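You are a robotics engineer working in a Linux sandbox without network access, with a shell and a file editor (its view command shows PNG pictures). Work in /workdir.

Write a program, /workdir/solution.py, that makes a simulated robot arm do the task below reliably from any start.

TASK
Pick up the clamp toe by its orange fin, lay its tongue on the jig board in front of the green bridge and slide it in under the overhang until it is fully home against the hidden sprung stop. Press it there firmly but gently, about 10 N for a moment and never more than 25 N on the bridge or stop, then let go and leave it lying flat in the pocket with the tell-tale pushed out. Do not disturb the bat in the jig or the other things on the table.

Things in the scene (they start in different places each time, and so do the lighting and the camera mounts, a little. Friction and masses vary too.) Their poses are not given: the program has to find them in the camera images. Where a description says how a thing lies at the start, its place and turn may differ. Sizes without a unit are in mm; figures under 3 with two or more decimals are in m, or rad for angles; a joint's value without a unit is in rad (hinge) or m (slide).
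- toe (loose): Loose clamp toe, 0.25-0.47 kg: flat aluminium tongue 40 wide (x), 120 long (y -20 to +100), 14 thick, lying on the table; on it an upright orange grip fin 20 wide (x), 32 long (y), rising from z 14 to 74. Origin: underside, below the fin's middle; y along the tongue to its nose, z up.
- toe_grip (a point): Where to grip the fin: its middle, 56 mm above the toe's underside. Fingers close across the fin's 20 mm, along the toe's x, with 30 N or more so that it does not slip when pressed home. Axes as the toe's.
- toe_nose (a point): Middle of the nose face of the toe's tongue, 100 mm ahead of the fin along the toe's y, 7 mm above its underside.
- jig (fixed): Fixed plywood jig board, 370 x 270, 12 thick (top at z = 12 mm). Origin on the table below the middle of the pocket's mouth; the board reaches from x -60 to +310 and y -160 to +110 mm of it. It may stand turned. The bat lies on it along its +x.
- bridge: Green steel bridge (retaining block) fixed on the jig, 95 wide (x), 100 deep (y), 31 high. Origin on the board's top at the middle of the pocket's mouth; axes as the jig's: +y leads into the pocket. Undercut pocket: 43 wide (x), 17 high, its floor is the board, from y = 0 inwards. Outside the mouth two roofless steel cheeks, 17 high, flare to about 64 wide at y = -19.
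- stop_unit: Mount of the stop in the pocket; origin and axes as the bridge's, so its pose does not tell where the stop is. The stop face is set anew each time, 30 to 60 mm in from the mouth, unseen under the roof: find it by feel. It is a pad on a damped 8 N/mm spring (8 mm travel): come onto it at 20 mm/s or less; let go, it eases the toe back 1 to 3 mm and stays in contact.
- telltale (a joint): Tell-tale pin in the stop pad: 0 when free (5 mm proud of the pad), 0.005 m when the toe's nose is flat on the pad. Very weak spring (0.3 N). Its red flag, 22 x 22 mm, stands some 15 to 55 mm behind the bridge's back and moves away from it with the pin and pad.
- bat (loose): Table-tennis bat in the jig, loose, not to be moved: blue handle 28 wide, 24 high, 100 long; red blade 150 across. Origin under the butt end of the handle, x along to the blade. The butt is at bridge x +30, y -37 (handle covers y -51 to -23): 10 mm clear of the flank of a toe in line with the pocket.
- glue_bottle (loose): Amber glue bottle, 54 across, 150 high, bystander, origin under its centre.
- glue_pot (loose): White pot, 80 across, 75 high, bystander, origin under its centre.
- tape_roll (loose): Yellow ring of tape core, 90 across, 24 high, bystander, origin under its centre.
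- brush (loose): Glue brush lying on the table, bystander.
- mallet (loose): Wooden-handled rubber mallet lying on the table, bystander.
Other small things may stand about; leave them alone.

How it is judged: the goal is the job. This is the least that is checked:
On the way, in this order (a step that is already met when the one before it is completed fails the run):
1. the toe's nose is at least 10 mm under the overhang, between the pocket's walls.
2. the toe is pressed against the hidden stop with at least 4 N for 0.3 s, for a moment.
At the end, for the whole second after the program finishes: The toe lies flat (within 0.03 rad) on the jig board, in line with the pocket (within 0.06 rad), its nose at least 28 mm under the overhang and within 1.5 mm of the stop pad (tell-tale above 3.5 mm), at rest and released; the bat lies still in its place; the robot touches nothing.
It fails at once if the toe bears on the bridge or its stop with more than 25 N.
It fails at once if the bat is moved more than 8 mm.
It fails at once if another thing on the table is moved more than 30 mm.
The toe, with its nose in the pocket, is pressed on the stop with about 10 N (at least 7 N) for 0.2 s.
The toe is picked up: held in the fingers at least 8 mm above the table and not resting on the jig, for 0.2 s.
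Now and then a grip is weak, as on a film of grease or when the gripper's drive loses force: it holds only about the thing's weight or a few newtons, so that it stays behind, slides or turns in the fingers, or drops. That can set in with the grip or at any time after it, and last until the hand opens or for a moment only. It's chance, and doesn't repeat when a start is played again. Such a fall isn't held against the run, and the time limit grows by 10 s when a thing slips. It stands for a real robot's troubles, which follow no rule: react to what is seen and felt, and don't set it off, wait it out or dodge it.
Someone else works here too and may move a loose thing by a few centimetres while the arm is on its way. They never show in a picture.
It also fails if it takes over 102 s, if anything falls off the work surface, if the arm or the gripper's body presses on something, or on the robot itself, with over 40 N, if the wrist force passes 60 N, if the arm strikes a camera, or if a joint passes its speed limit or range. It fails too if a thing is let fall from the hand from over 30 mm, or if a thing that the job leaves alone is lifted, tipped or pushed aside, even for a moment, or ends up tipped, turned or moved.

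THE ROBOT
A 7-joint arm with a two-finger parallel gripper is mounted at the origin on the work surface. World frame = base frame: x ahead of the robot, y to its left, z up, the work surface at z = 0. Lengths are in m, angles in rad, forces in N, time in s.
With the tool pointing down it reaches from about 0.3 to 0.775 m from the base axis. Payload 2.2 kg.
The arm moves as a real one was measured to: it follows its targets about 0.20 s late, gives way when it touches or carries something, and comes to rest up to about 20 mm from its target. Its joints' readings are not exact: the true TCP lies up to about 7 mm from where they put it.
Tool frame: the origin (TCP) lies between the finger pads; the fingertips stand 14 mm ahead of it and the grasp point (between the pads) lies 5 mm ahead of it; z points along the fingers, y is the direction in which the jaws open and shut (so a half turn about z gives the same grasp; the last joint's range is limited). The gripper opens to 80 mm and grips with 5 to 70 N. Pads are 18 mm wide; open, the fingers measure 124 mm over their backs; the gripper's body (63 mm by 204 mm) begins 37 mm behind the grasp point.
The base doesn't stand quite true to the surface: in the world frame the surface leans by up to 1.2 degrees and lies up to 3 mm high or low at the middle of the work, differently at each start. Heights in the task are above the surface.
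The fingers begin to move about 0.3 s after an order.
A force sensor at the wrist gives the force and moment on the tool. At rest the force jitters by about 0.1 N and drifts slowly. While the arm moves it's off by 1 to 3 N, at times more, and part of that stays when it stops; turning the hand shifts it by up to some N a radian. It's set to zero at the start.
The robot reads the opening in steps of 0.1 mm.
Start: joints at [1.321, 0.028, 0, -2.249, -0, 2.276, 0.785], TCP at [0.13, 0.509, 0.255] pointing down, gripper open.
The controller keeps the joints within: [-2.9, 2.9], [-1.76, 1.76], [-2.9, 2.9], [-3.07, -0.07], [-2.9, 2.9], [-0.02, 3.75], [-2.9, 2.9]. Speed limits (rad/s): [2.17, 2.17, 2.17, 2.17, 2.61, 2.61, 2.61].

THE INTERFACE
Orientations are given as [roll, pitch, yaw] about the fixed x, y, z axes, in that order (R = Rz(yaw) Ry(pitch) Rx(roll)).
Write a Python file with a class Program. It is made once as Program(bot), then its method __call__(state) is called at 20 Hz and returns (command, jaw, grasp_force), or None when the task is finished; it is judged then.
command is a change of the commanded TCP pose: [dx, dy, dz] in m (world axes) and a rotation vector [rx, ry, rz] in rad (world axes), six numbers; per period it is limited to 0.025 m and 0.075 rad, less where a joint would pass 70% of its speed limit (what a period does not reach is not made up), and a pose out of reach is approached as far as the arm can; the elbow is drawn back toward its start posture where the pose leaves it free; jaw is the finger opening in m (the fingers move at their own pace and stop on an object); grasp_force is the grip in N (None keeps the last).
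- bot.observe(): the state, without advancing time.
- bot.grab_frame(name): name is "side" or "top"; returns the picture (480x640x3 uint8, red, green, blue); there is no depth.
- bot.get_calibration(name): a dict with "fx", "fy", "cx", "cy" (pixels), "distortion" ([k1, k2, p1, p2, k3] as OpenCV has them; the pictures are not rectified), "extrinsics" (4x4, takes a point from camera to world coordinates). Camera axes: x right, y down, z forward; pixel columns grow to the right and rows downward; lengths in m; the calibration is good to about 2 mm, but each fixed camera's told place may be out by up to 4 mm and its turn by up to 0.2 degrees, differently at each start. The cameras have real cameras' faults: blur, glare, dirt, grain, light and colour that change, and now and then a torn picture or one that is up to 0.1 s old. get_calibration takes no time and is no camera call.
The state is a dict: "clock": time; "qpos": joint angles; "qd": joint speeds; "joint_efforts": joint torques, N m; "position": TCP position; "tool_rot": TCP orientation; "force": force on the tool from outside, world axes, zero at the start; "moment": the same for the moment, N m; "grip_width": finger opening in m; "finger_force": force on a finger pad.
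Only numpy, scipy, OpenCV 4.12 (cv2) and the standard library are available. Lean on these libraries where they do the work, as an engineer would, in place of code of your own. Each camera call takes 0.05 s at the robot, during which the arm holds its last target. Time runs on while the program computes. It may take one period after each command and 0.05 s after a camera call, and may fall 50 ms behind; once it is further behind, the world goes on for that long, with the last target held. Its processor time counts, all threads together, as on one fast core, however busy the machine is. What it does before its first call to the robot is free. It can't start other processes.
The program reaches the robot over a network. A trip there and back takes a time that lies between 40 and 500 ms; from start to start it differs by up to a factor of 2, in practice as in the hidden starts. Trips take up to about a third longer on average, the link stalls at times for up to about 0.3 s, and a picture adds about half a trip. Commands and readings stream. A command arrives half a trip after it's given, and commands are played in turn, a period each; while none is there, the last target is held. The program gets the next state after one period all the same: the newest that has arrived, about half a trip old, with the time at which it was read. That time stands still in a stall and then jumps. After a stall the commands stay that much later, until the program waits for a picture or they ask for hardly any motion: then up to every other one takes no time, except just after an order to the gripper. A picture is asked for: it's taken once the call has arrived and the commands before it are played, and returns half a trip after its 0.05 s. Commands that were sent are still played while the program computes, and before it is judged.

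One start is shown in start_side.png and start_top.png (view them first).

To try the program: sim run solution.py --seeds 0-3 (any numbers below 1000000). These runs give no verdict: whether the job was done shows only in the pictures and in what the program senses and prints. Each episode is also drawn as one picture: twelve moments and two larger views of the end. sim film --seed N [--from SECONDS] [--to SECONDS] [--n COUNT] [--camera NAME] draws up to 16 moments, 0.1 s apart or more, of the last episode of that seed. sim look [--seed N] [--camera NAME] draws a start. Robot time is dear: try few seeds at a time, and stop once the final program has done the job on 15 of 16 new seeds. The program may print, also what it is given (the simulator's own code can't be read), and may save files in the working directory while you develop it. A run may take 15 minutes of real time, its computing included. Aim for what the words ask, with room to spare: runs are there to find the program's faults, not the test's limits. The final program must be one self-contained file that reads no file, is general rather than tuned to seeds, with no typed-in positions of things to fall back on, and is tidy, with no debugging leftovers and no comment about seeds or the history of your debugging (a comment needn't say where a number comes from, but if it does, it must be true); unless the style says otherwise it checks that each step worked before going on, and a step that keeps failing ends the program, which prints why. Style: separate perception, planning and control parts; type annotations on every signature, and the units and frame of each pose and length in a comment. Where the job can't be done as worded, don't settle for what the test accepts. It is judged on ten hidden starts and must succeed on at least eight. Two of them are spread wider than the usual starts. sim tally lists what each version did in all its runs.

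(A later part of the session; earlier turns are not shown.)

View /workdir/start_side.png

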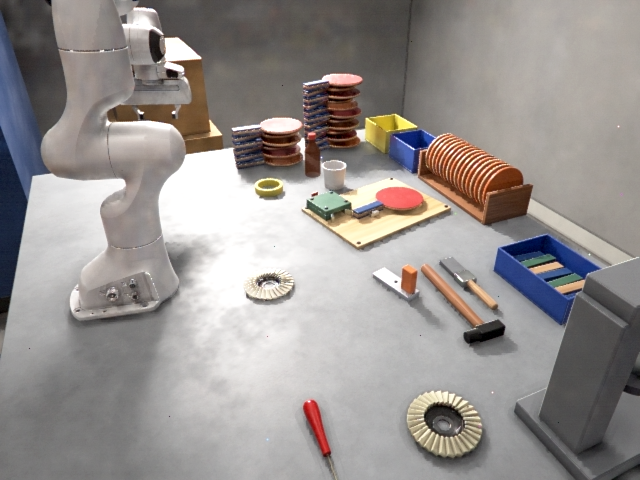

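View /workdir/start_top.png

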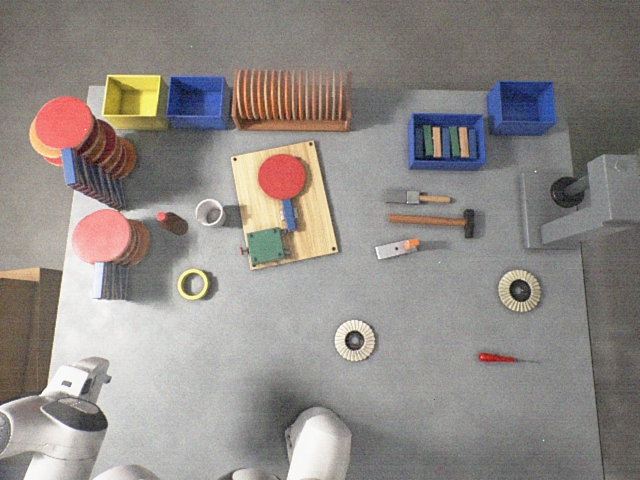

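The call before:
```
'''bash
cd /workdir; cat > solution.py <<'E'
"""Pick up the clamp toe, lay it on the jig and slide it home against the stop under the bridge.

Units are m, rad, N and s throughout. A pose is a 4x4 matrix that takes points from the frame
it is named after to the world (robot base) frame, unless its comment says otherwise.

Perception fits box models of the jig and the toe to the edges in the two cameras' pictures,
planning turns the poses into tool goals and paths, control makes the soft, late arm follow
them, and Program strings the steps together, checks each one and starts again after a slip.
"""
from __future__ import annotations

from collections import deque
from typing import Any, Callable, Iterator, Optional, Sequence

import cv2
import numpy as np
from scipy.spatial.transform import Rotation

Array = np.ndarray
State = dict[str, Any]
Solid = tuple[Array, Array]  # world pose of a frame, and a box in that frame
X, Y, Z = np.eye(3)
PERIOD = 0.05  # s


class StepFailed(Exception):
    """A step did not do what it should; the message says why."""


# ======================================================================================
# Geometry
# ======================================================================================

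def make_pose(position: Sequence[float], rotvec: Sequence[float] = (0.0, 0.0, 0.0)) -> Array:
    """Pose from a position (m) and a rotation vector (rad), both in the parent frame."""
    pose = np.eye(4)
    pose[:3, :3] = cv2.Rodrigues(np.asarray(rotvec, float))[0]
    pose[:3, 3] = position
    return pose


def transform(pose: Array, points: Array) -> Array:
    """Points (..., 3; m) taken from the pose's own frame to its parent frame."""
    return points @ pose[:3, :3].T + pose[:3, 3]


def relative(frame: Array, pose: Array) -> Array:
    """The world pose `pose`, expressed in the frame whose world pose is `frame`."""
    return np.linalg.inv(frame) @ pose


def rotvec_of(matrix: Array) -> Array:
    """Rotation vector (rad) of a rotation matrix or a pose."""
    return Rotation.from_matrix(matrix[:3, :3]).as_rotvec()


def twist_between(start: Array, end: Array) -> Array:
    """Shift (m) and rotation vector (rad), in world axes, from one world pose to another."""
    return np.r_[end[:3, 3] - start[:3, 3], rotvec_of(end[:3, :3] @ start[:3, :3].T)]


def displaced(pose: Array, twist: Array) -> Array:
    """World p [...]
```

```text
seed 1: ran (53.52 s, 1.43 s of it while the program computed)
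  peaks (forces smoothed over 0.04 s; joint_speed as a share of its limit): {'wrist_N': 12.28, 'joint_speed': 0.41}
  printed:
      0.0 find_jig 0.66 
      0.0 find_toe 0.59 nose [-149.  -423.3  -11.3] yaw -12.7 tilt 0.1
      8.8 refind_toe 0.51 [-0. -0. -0.]
      16.0 find_held_toe 0.41 d [0.  1.4 0.2] rot [-0.1 -0.  -0.1]
      20.3 find_held_toe 0.35 d [1.1 0.  0.2] rot [-0.  -0.  -0.2]
      28.5 find_held_toe 0.36 d [-0.8  1.5 -0. ] rot [ 0.  -0.   0.1]
    pressed on the stop 50 mm in with 10.0 N
      49.2 find_toe 0.34 nose [ 2.6 42.6  0. ] yaw -1.7 tilt 0.0
    done: the toe lies in the pocket, -0.030 rad askew, tell-tale 5.2 mm out
    /workdir/data/r1799216356006.pkl
seed 1 drawn, picture: /workdir/pics/film_14_1.png
1 run
  0.0 grip/move              goal [-230.1  454.7  236.1] is [-230.5  454.9  236.0] rot [  -0.0   -0.0   -0.0] F [   0.0    0.0    0.0] 80.5 0
  2.3 grip/move              goal [-201.6  444.6  236.5] is [-230.5  454.8  236.0] rot [  -0.0   -0.0   -0.4] F [  -0.1    0.1    0.2] 80.5 0
  2.6 grip/move              goal [-136.0  413.8  237.5] is [-229.5  454.2  235.8] rot [  -0.1   -0.1   -1.4] F [  -0.2    0.5    0.6] 80.5 0
  3.1 grip/move              goal [ -48.2  352.7  238.9] is [-197.3  440.3  233.8] rot [  -0.3   -0.1   -2.5] F [  -0.6   -0.0   -0.6] 80.0 0
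  3.5 grip/move              goal [  41.8  253.8  239.6] is [-136.4  407.3  235.5] rot [  -0.3   -0.4   -3.3] F [  -0.3    0.6    0.1] 80.0 0
  3.9 grip/move              goal [ 111.9  118.6  237.4] is [ -49.7  339.8  240.6] rot [   0.4   -0.8   -3.9] F [  -0.5    1.0   -1.6] 80.0 0
  4.3 grip/move              goal [ 144.0  -40.4  228.9] is [  37.7  243.5  240.6] rot [   0.5   -1.2   -4.2] F [   1.7   -0.3    0.1] 80.0 0
  4.7 grip/move              goal [ 131.2 -201.8  210.8] is [ 106.9  106.1  239.8] rot [  -0.2   -1.7   -4.1] F [   1.0   -2.1   -0.6] 80.0 0
  5.0 grip/move              goal [  81.1 -343.6  182.1] is [ 134.6  -34.4  232.5] rot [  -0.5   -1.5   -3.9] F [  -1.4    0.2   -0.3] 80.0 0
  5.5 grip/move              goal [  13.7 -450.5  147.1] is [ 121.6 -197.4  214.2] rot [  -0.7   -0.9   -3.4] F [   0.8    0.0    0.0] 80.0 0
  5.9 grip/move              goal [ -45.7 -516.6  115.4] is [  69.4 -337.2  185.6] rot [  -0.4    0.3   -2.7] F [   0.7   -0.5    0.6] 80.0 0
  6.3 grip/move              goal [ -73.7 -542.2   99.9] is [   2.4 -440.6  150.4] rot [   0.8    0.6   -1.9] F [   0.9    0.8    1.3] 80.0 0
  6.4 grip/settle/until      goal [ -74.1 -542.5   99.7] is [ -16.6 -463.7  140.0] rot [   0.8    0.6   -1.5] F [  -0.9    1.0   -0.5] 80.0 0
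  6.7 grip/settle/until      goal [ -74.1 -542.5   99.7] is [ -56.7 -506.8  117.3] rot [   1.0    0.5   -0.9] F [  -0.9   -0.7    0.6] 80.0 0
  7.1 grip/settle/until      goal [ -74.1 -542.5   99.7] is [ -79.5 -534.6   95.3] rot [   1.3   -0.1   -0.7] F [   0.1   -0.5   -0.7] 80.0 0
  7.5 grip/settle/until      goal [ -74.1 -542.5   99.7] is [ -76.4 -534.4   95.3] rot [   1.2   -0.3    0.2] F [   0.0    0.3    0.3] 80.0 0
  7.8 grip/settle/until      goal [ -74.1 -542.5   99.7] is [ -75.5 -536.0   97.0] rot [   1.0   -0.3    0.9] F [  -0.0    0.8   -0.0] 80.0 0
  8.3 grip/settle/until      goal [ -74.1 -542.5   99.7] is [ -73.4 -539.0   97.7] rot [   0.1    0.5    0.8] F [  -0.1    0.5    0.1] 80.0 0
  8.7 grip/settle/until      goal [ -74.1 -542.5   99.7] is [ -71.9 -540.8   98.1] rot [  -0.4    0.9    0.2] F [   0.1    0.5   -0.1] 80.0 0
  8.8 grip/move              goal [ -74.1 -542.5   99.5] is [ -71.7 -541.4   98.3] rot [  -0.4    0.9    0.0] F [   0.2    0.3    0.1] 80.0 0
 10.0 grip/move              goal [ -74.0 -542.5   94.5] is [ -72.4 -543.6   99.2] rot [   0.5   -0.4   -0.7] F [   0.0    0.4   -0.1] 80.0 0
 10.4 grip/move              goal [ -73.7 -542.7   73.2] is [ -72.3 -543.6   99.3] rot [   0.5   -0.4   -0.7] F [   0.2    0.2    0.0] 80.0 0
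 10.8 grip/move              goal [ -73.4 -542.8   53.1] is [ -71.9 -543.5   95.9] rot [   0.5   -0.6   -0.6] F [   0.7    1.0    0.2] 80.0 0
 11.0 grip/settle/until      goal [ -73.3 -542.8   49.7] is [ -71.7 -542.7   84.9] rot [   0.5   -0.6   -0.5] F [   0.1    0.0    0.0] 80.0 0
 11.2 grip/settle/until      goal [ -73.3 -542.8   49.7] is [ -71.8 -541.9   74.0] rot [   0.5   -0.6   -0.4] F [   0.1    0.6    0.5] 80.0 0
 11.6 grip/settle/until      goal [ -73.3 -542.8   49.7] is [ -72.2 -541.4   54.8] rot [   0.4   -0.5   -0.2] F [   0.2    0.3   -0.3] 80.0 0
 12.0 grip/settle/until      goal [ -73.3 -542.8   49.7] is [ -72.2 -541.8   50.4] rot [   0.2   -0.3    0.2] F [   0.3   -0.4    0.2] 80.0 0
 12.0 grip/until             goal [ -73.3 -542.8   49.7] is [ -72.2 -541.8   50.5] rot [   0.2   -0.3    0.2] F [   0.2   -0.1    3.4] 80.0 0
 12.3 grip/until             goal [ -73.3 -542.8   49.7] is [ -72.5 -541.7   50.2] rot [   0.0   -0.0    0.6] F [   0.1    0.1    3.6] 80.0 0
 12.7 grip/until             goal [ -73.3 -542.8   49.7] is [ -73.1 -541.7   49.7] rot [  -0.2    0.4    0.9] F [  -0.3    0.5    4.2] 80.0 0
 13.2 grip/until             goal [ -73.3 -542.8   49.7] is [ -73.6 -542.9   49.5] rot [  -0.4    0.6    0.3] F [  -0.3    0.3    3.7] 58.5 0
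 13.5 grip/wait/until        goal [ -73.3 -542.8   49.7] is [ -73.9 -543.9   49.5] rot [  -0.4    0.6   -0.2] F [   0.1    0.6    3.9] 22.7 0
 13.6 grip/wait/until        goal [ -73.3 -542.8   49.7] is [ -73.8 -544.0   49.6] rot [  -0.4    0.6   -0.2] F [   0.3   -0.1    3.1] 19.6 60
 13.9 lift/move              goal [-148.7 -422.1  -11.0] is [-148.8 -423.4  -11.3] rot [  -0.3    0.3   -0.3] F [  -0.5    1.1    4.8] 19.6 60
 13.9 lift/move              goal [-148.7 -422.1  -10.0] is [-148.8 -423.4  -11.3] rot [  -0.3    0.3   -0.3] F [  -0.5    1.0    4.8] 19.6 60
 14.4 lift/move              goal [-148.8 -422.9    9.7] is [-148.1 -423.5  -10.6] rot [   0.2   -0.1   -0.3] F [  -1.2    0.9    6.1] 19.6 60
 14.8 lift/settle/until      goal [-148.8 -423.4   22.0] is [-146.8 -423.4   -9.7] rot [   0.4   -0.4   -0.3] F [   0.2    0.4   -1.0] 19.6 60
 15.1 lift/settle/until      goal [-148.8 -423.4   22.0] is [-145.1 -424.6    1.8] rot [   0.2   -0.5   -0.2] F [  -0.4   -0.5   -0.4] 19.6 60
 15.5 lift/settle/until      goal [-148.8 -423.4   22.0] is [-146.2 -425.9   21.3] rot [  -0.1   -0.3    0.2] F [  -0.1    0.4   -0.4] 19.6 60
 15.9 lift/settle/until      goal [-148.8 -423.4   22.0] is [-148.4 -424.7   20.1] rot [  -0.1    0.0    0.4] F [  -0.4    0.3   -0.8] 19.6 60
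 16.0 carry/move             goal [-148.3 -421.7   22.2] is [-148.2 -423.3   20.3] rot [  -0.1    0.0    0.4] F [  -0.4    0.4   -0.8] 19.6 60
 17.2 carry/move             goal [-138.1 -404.9   22.2] is [-148.7 -422.9   20.1] rot [  -0.1    0.2   -0.9] F [  -0.4    0.5   -0.5] 19.6 60
 17.7 carry/move             goal [-111.8 -362.2   22.2] is [-148.8 -422.5   20.0] rot [   0.0    0.2   -3.2] F [  -0.6    0.1   -0.6] 19.6 60
 18.1 carry/move             goal [ -77.4 -306.5   22.1] is [-135.9 -404.6   20.2] rot [   0.3    0.1   -5.2] F [   0.5    0.4   -0.6] 19.6 60
 18.4 carry/move             goal [ -42.6 -250.3   22.1] is [-107.3 -360.9   20.6] rot [   0.4    0.2   -6.0] F [  -0.3    0.8   -0.2] 19.6 60
 18.8 carry/move             goal [ -15.0 -205.8   22.0] is [ -76.4 -309.8   21.1] rot [   0.4    0.3   -5.7] F [  -0.5   -0.5   -0.4] 19.6 60
 19.3 carry/move             goal [  -2.2 -185.3   22.0] is [ -41.0 -249.0   21.6] rot [   0.2    0.5   -3.6] F [   0.9   -0.3   -1.2] 19.6 60
 19.4 carry/settle/until     goal [  -2.0 -185.0   22.0] is [ -34.6 -238.0   21.7] rot [   0.2    0.5   -3.0] F [   0.0    0.5   -1.2] 19.6 60
 19.7 carry/settle/until     goal [  -2.0 -185.0   22.0] is [ -15.1 -204.1   21.7] rot [   0.1    0.5   -1.1] F [  -1.1    0.7   -0.2] 19.6 60
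 20.0 carry/settle/until     goal [  -2.0 -185.0   22.0] is [  -4.6 -183.3   21.7] rot [  -0.0    0.5    0.0] F [  -0.1    0.8   -0.6] 19.6 60
 20.3 carry/move             goal [  -0.9 -184.9   22.2] is [  -2.9 -182.4   21.9] rot [  -0.0    0.5    0.1] F [   0.0    0.5   -0.8] 19.6 60
 21.3 carry/move             goal [  -0.9 -184.0   22.1] is [  -2.8 -184.4   21.9] rot [  -0.2    0.4   -0.0] F [   0.2    0.1   -0.6] 19.6 60
 21.7 carry/move             goal [  -1.0 -173.1   21.7] is [  -2.8 -184.4   21.9] rot [  -0.2    0.3   -0.0] F [   0.2   -0.0   -0.6] 19.6 60
 22.1 carry/move             goal [  -1.2 -152.9   20.8] is [  -2.5 -183.7   21.7] rot [  -0.3    0.4    0.1] F [   0.4    0.4   -0.8] 19.6 60
 22.5 carry/move             goal [  -1.4 -127.2   19.7] is [  -1.1 -173.3   19.8] rot [  -0.4    0.4    0.6] F [   0.0    0.4   -0.5] 19.6 60
 22.9 carry/move             goal [  -1.6  -99.7   18.5] is [  -0.4 -154.0   19.0] rot [  -0.5    0.4    0.6] F [   0.5    0.8   -0.1] 19.6 60
 23.3 carry/move             goal [  -1.8  -74.0   17.4] is [  -0.4 -128.5   17.9] rot [  -0.5    0.4    0.6] F [  -0.7    0.9   -0.3] 19.6 60
 23.7 carry/move             goal [  -1.9  -53.9   16.5] is [  -0.8 -102.4   17.0] rot [  -0.5    0.4    0.6] F [   0.2    0.1   -0.8] 19.6 60
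 24.1 carry/move             goal [  -2.0  -43.0   16.0] is [  -1.6  -77.0   16.2] rot [  -0.5    0.4    0.5] F [  -0.6    0.4   -0.4] 19.6 60
 24.3 carry/settle/until     goal [  -2.0  -42.0   16.0] is [  -2.0  -65.8   15.9] rot [  -0.5    0.4    0.5] F [   0.5   -0.1   -0.4] 19.6 60
 24.5 carry/settle/until     goal [  -2.0  -42.0   16.0] is [  -2.5  -55.0   15.6] rot [  -0.5    0.4    0.5] F [   0.6    0.6   -1.1] 19.6 60
 24.9 carry/settle/until     goal [  -2.0  -42.0   16.0] is [  -3.3  -44.5   15.4] rot [  -0.5    0.3    0.5] F [   0.3    0.3   -0.8] 19.6 60
 25.3 lay_down/touch_down    goal [  -2.0  -42.0   15.4] is [  -3.3  -43.3   15.7] rot [  -0.4    0.2    0.2] F [  -0.0    0.1    0.1] 19.6 60
 25.3 lay_down/touch_down    goal [  -2.0  -42.0   14.8] is [  -3.2  -43.3   15.8] rot [  -0.3    0.2    0.1] F [   0.1   -0.0    0.1] 19.6 60
 25.7 lay_down/touch_down    goal [  -2.0  -42.0   10.0] is [  -1.7  -42.3   16.6] rot [   0.1    0.0   -0.6] F [   0.3   -0.2   -0.2] 19.6 60
 26.1 lay_down/touch_down    goal [  -2.0  -42.0    5.2] is [  -0.8  -41.7   16.8] rot [   0.4   -0.1   -1.0] F [  -0.2   -0.3   -0.4] 19.6 60
 26.5 lay_down/touch_down    goal [  -2.0  -42.0    0.4] is [  -1.3  -41.9   12.7] rot [   0.4   -0.1   -0.9] F [  -0.4    0.1   -0.6] 19.6 60
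 26.8 lay_down/touch_down    goal [  -2.0  -42.0   -4.4] is [  -2.7  -42.7    9.0] rot [   0.4   -0.1   -0.4] F [  -0.7   -0.4    0.3] 19.6 60
 27.3 lay_down/touch_down    goal [  -2.0  -42.0   -9.2] is [  -4.2  -43.3    2.7] rot [   0.2   -0.0    0.0] F [  -0.3   -0.2   -0.2] 19.6 60
 27.7 lay_down/touch_down    goal [  -2.0  -42.0  -14.0] is [  -4.3  -43.1   -0.8] rot [   0.1   -0.1    0.1] F [  -0.8   -0.2    2.2] 19.6 60
 28.1 lay_down/touch_down    goal [  -2.0  -42.0  -12.2] is [  -4.2  -43.4   -1.5] rot [  -0.2   -0.1    0.3] F [  -1.0    0.0    4.6] 19.6 60
 28.2 lay_down/touch_down/wa goal [  -2.0  -42.0   -1.2] is [  -4.2  -43.5   -1.6] rot [  -0.2   -0.1    0.3] F [  -1.1    0.1    4.9] 19.6 60
 28.5 slide_home/move        goal [  -2.8  -40.5    0.9] is [  -4.8  -42.2   -0.0] rot [  -0.3   -0.1    0.3] F [  -1.8   -0.4    7.2] 19.6 60
 29.8 slide_home/move        goal [  -2.8  -40.5    0.9] is [  -4.7  -41.9    0.6] rot [  -0.3   -0.1    0.3] F [   0.0   -0.1    4.1] 19.6 60
 29.9 slide_home             goal [  -2.5  -39.9    0.1] is [  -4.7  -41.9    0.6] rot [  -0.3   -0.1    0.3] F [   0.1   -0.2    4.2] 19.6 60
 30.2 slide_home             goal [  -0.8  -35.3   -2.1] is [  -4.6  -41.9    0.6] rot [  -0.3   -0.1    0.3] F [   0.0   -0.4    4.2] 19.6 60
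 30.6 slide_home             goal [  -0.2  -30.1   -1.5] is [  -4.5  -41.5    0.7] rot [  -0.2   -0.0    0.1] F [  -0.5   -0.7    4.5] 19.6 60
 31.1 slide_home             goal [  -0.1  -24.9   -0.9] is [  -2.3  -37.5    0.7] rot [  -0.1   -0.1    0.2] F [  -0.7   -1.1    4.1] 19.6 60
 31.5 slide_home             goal [  -0.0  -19.7   -1.0] is [  -0.5  -32.0    0.8] rot [  -0.1   -0.1    0.2] F [  -0.7   -1.4    4.6] 19.6 60
 31.8 slide_home             goal [  -0.0  -14.5   -1.0] is [   0.7  -27.7    0.6] rot [  -0.1   -0.1    0.2] F [  -1.1   -1.2    4.9] 19.6 60
 32.2 slide_home             goal [  -0.0   -9.3   -1.0] is [   1.7  -22.7    0.5] rot [  -0.1   -0.1    0.2] F [  -0.9   -1.7    5.2] 19.6 60
 32.6 slide_home             goal [  -0.0   -4.1   -1.0] is [   2.0  -17.4    0.6] rot [  -0.0   -0.0    0.1] F [  -0.5   -1.6    5.0] 19.6 60
 33.0 slide_home             goal [  -0.0    1.1   -1.0] is [   1.8  -11.5    0.6] rot [  -0.0    0.0    0.1] F [  -0.6   -1.3    5.3] 19.6 60
 33.4 slide_home             goal [  -0.0    6.3   -1.0] is [   1.5   -6.6    0.5] rot [  -0.0    0.0    0.1] F [  -0.5   -1.2    4.7] 19.6 60
 33.9 slide_home             goal [  -0.0   11.5   -1.0] is [   1.0   -1.1    0.5] rot [  -0.0    0.0    0.1] F [  -0.0   -1.3    4.9] 19.6 60
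 34.2 slide_home             goal [  -0.0   16.7   -1.0] is [   0.8    4.0    0.6] rot [  -0.0    0.0    0.1] F [  -0.3   -2.0    5.4] 19.6 60
 34.6 slide_home             goal [  -0.0   21.9   -1.0] is [   1.7    8.6    0.5] rot [  -0.1   -0.1    0.0] F [   0.1   -1.5    5.3] 19.6 60
 35.0 slide_home             goal [  -0.0   27.1   -1.0] is [   1.7   14.3    0.6] rot [  -0.1   -0.1    0.0] F [   0.1   -1.6    4.6] 19.6 60
 35.4 slide_home             goal [  -0.0   32.3   -1.0] is [   1.8   18.9    0.6] rot [  -0.1   -0.1    0.0] F [   0.1   -1.2    5.1] 19.6 60
 35.9 slide_home             goal [  -0.0   37.5   -1.0] is [   1.8   24.5    0.6] rot [  -0.1   -0.1   -0.0] F [   0.2   -0.9    4.9] 19.6 60
 36.2 slide_home             goal [  -0.0   42.7   -1.0] is [   1.8   29.4    0.5] rot [  -0.1   -0.1   -0.0] F [  -0.1   -1.1    4.7] 19.6 60
 36.6 slide_home             goal [  -0.0   47.9   -1.0] is [   1.9   34.7    0.5] rot [  -0.1   -0.1   -0.0] F [   0.1   -1.5    4.7] 19.6 60
 37.0 slide_home             goal [  -0.0   53.1   -1.0] is [   2.0   39.7    0.5] rot [  -0.1   -0.1   -0.0] F [   0.1   -1.9    4.9] 19.6 60
 37.5 slide_home             goal [  -0.0   58.3   -1.0] is [   2.0   44.9    0.5] rot [  -0.1   -0.1   -0.0] F [   0.6   -1.6    4.9] 19.6 60
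 37.9 slide_home             goal [  -0.0   63.5   -1.0] is [   2.0   48.0    0.7] rot [  -0.1   -0.1   -0.1] F [   0.1   -3.2    4.7] 19.6 60
 38.2 slide_home             goal [  -0.0   68.4   -1.0] is [   2.1   48.5    0.9] rot [  -0.1   -0.2   -0.3] F [   0.2   -5.3    4.7] 19.6 60
 38.6 slide_home             goal [  -0.0   70.3   -1.0] is [   2.2   49.0    1.1] rot [  -0.2   -0.2   -0.4] F [   0.3   -7.7    4.9] 19.6 60
 39.0 slide_home             goal [  -0.0   71.5   -1.0] is [   2.3   49.4    1.3] rot [  -0.4   -0.2   -0.4] F [   0.1   -9.5    5.0] 19.6 60
 39.4 slide_home             goal [  -0.0   73.4   -1.0] is [   2.3   49.5    1.3] rot [  -0.4   -0.2   -0.4] F [   0.1   -9.9    5.2] 19.6 60
 39.9 slide_home             goal [  -0.0   74.3   -1.0] is [   2.3   49.7    1.4] rot [  -0.4   -0.2   -0.4] F [   0.0  -10.3    5.2] 19.6 60
 40.3 slide_home             goal [  -0.0   74.8   -1.0] is [   2.3   49.8    1.5] rot [  -0.4   -0.2   -0.4] F [  -0.1  -10.9    5.4] 19.6 60
 40.6 slide_home             goal [  -0.0   75.7   -1.0] is [   2.3   49.8    1.5] rot [  -0.4   -0.2   -0.4] F [  -0.2  -10.9    5.3] 19.6 60
 41.1 slide_home             goal [  -0.0   76.6   -1.0] is [   2.3   49.8    1.5] rot [  -0.4   -0.2   -0.4] F [  -0.1  -10.8    5.2] 19.6 60
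 41.5 slide_home             goal [  -0.0   77.3   -1.0] is [   2.3   49.8    1.5] rot [  -0.4   -0.2   -0.4] F [  -0.1  -11.0    5.4] 19.6 60
 41.8 slide_home             goal [  -0.0   78.1   -1.0] is [   2.3   49.8    1.5] rot [  -0.4   -0.2   -0.4] F [  -0.0  -10.9    5.2] 19.6 60
 42.3 slide_home             goal [  -0.0   79.1   -1.0] is [   2.2   49.8    1.4] rot [  -0.4   -0.2   -0.3] F [   0.2  -10.7    5.4] 19.6 60
 42.6 slide_home             goal [  -0.0   80.0   -1.0] is [   2.2   49.8    1.5] rot [  -0.4   -0.2   -0.3] F [   0.3  -10.8    5.2] 19.6 60
 43.0 slide_home             goal [  -0.0   80.3   -1.0] is [   2.1   49.9    1.6] rot [  -0.3   -0.2   -0.3] F [   0.4  -11.5    4.9] 19.6 60
 43.5 slide_home             goal [  -0.0   80.5   -1.0] is [   2.1   50.0    1.7] rot [  -0.3   -0.2   -0.3] F [   0.6  -11.6    4.5] 19.6 60
 43.9 slide_home             goal [  -0.0   76.0   -1.0] is [   2.0   50.1    1.8] rot [  -0.2   -0.2   -0.2] F [   1.1  -12.0    4.5] 19.6 60
 44.2 slide_home             goal [  -0.0   70.8   -1.0] is [   2.0   50.2    1.9] rot [  -0.2   -0.2   -0.2] F [   1.0  -11.9    3.9] 19.6 60
 44.6 slide_home             goal [   0.1   67.8   -1.3] is [   1.9   50.2    2.1] rot [  -0.1   -0.2   -0.2] F [   1.8  -10.6    2.2] 19.6 60
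 44.7 let_go/until           goal [   0.1   67.5   -1.4] is [   1.8   50.2    2.1] rot [  -0.1   -0.2   -0.2] F [   1.8  -10.6    2.0] 19.6 60
 45.0 let_go/until           goal [   0.1   67.5   -1.4] is [   1.8   49.6    1.5] rot [   0.0   -0.0   -0.1] F [   1.1   -8.7    3.7] 19.6 60
 45.5 let_go/until           goal [   0.1   67.5   -1.4] is [   1.8   49.3    1.3] rot [   0.1    0.0    0.0] F [   1.0   -7.6    4.2] 19.6 60
 45.8 let_go/move            goal [   0.1   67.5   -0.8] is [  -0.9   61.7    1.0] rot [   0.9    0.6    0.8] F [  -0.3    0.4    3.9] 35.4 0
 46.2 let_go/move            goal [  -0.9   65.1   34.2] is [  -1.4   65.6    1.0] rot [   0.7    0.4    0.7] F [  -0.6    0.2    4.0] 76.7 0
 46.6 let_go/move            goal [  -2.0   62.3   73.4] is [  -1.2   65.6    1.3] rot [   0.2    0.1    0.3] F [  -0.8   -0.4    3.5] 80.0 0
 46.8 move                   goal [  -1.9   63.0   76.3] is [  -0.8   65.5    6.2] rot [   0.2    0.1    0.3] F [   0.1   -0.8    3.2] 80.0 0
 47.0 move                   goal [   1.4   90.8   92.4] is [   0.5   65.6   31.5] rot [   0.3    0.2    1.3] F [  -0.3    0.5    3.5] 80.0 0
 47.4 move                   goal [   1.7  198.3  138.1] is [  -0.1   64.9   70.7] rot [   0.6    0.4    5.8] F [  -0.6   -0.7    4.8] 80.0 0
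 47.9 move                   goal [ -32.7  342.4  169.1] is [   1.5   86.6   90.5] rot [   0.9    0.9   11.2] F [  -0.1   -1.4    4.7] 80.0 0
 48.2 move                   goal [-110.5  472.7  177.4] is [   3.3  198.3  137.3] rot [   1.3    1.0   14.2] F [  -1.0   -0.7    4.4] 80.0 0
 48.7 move                   goal [-203.5  555.8  176.6] is [ -27.9  349.4  171.2] rot [   1.2    0.2   13.8] F [  -0.5   -0.3    3.3] 80.0 0
 49.0 move                   goal [-264.9  589.8  175.5] is [-106.4  480.0  179.9] rot [   1.3    0.4   10.4] F [   0.6   -0.8    5.4] 80.0 0
 49.2                        goal [-270.8  592.4  175.4] is [-151.7  525.1  179.8] rot [   1.1    0.5    7.8] F [   1.0   -1.5    3.0] 80.0 0
```

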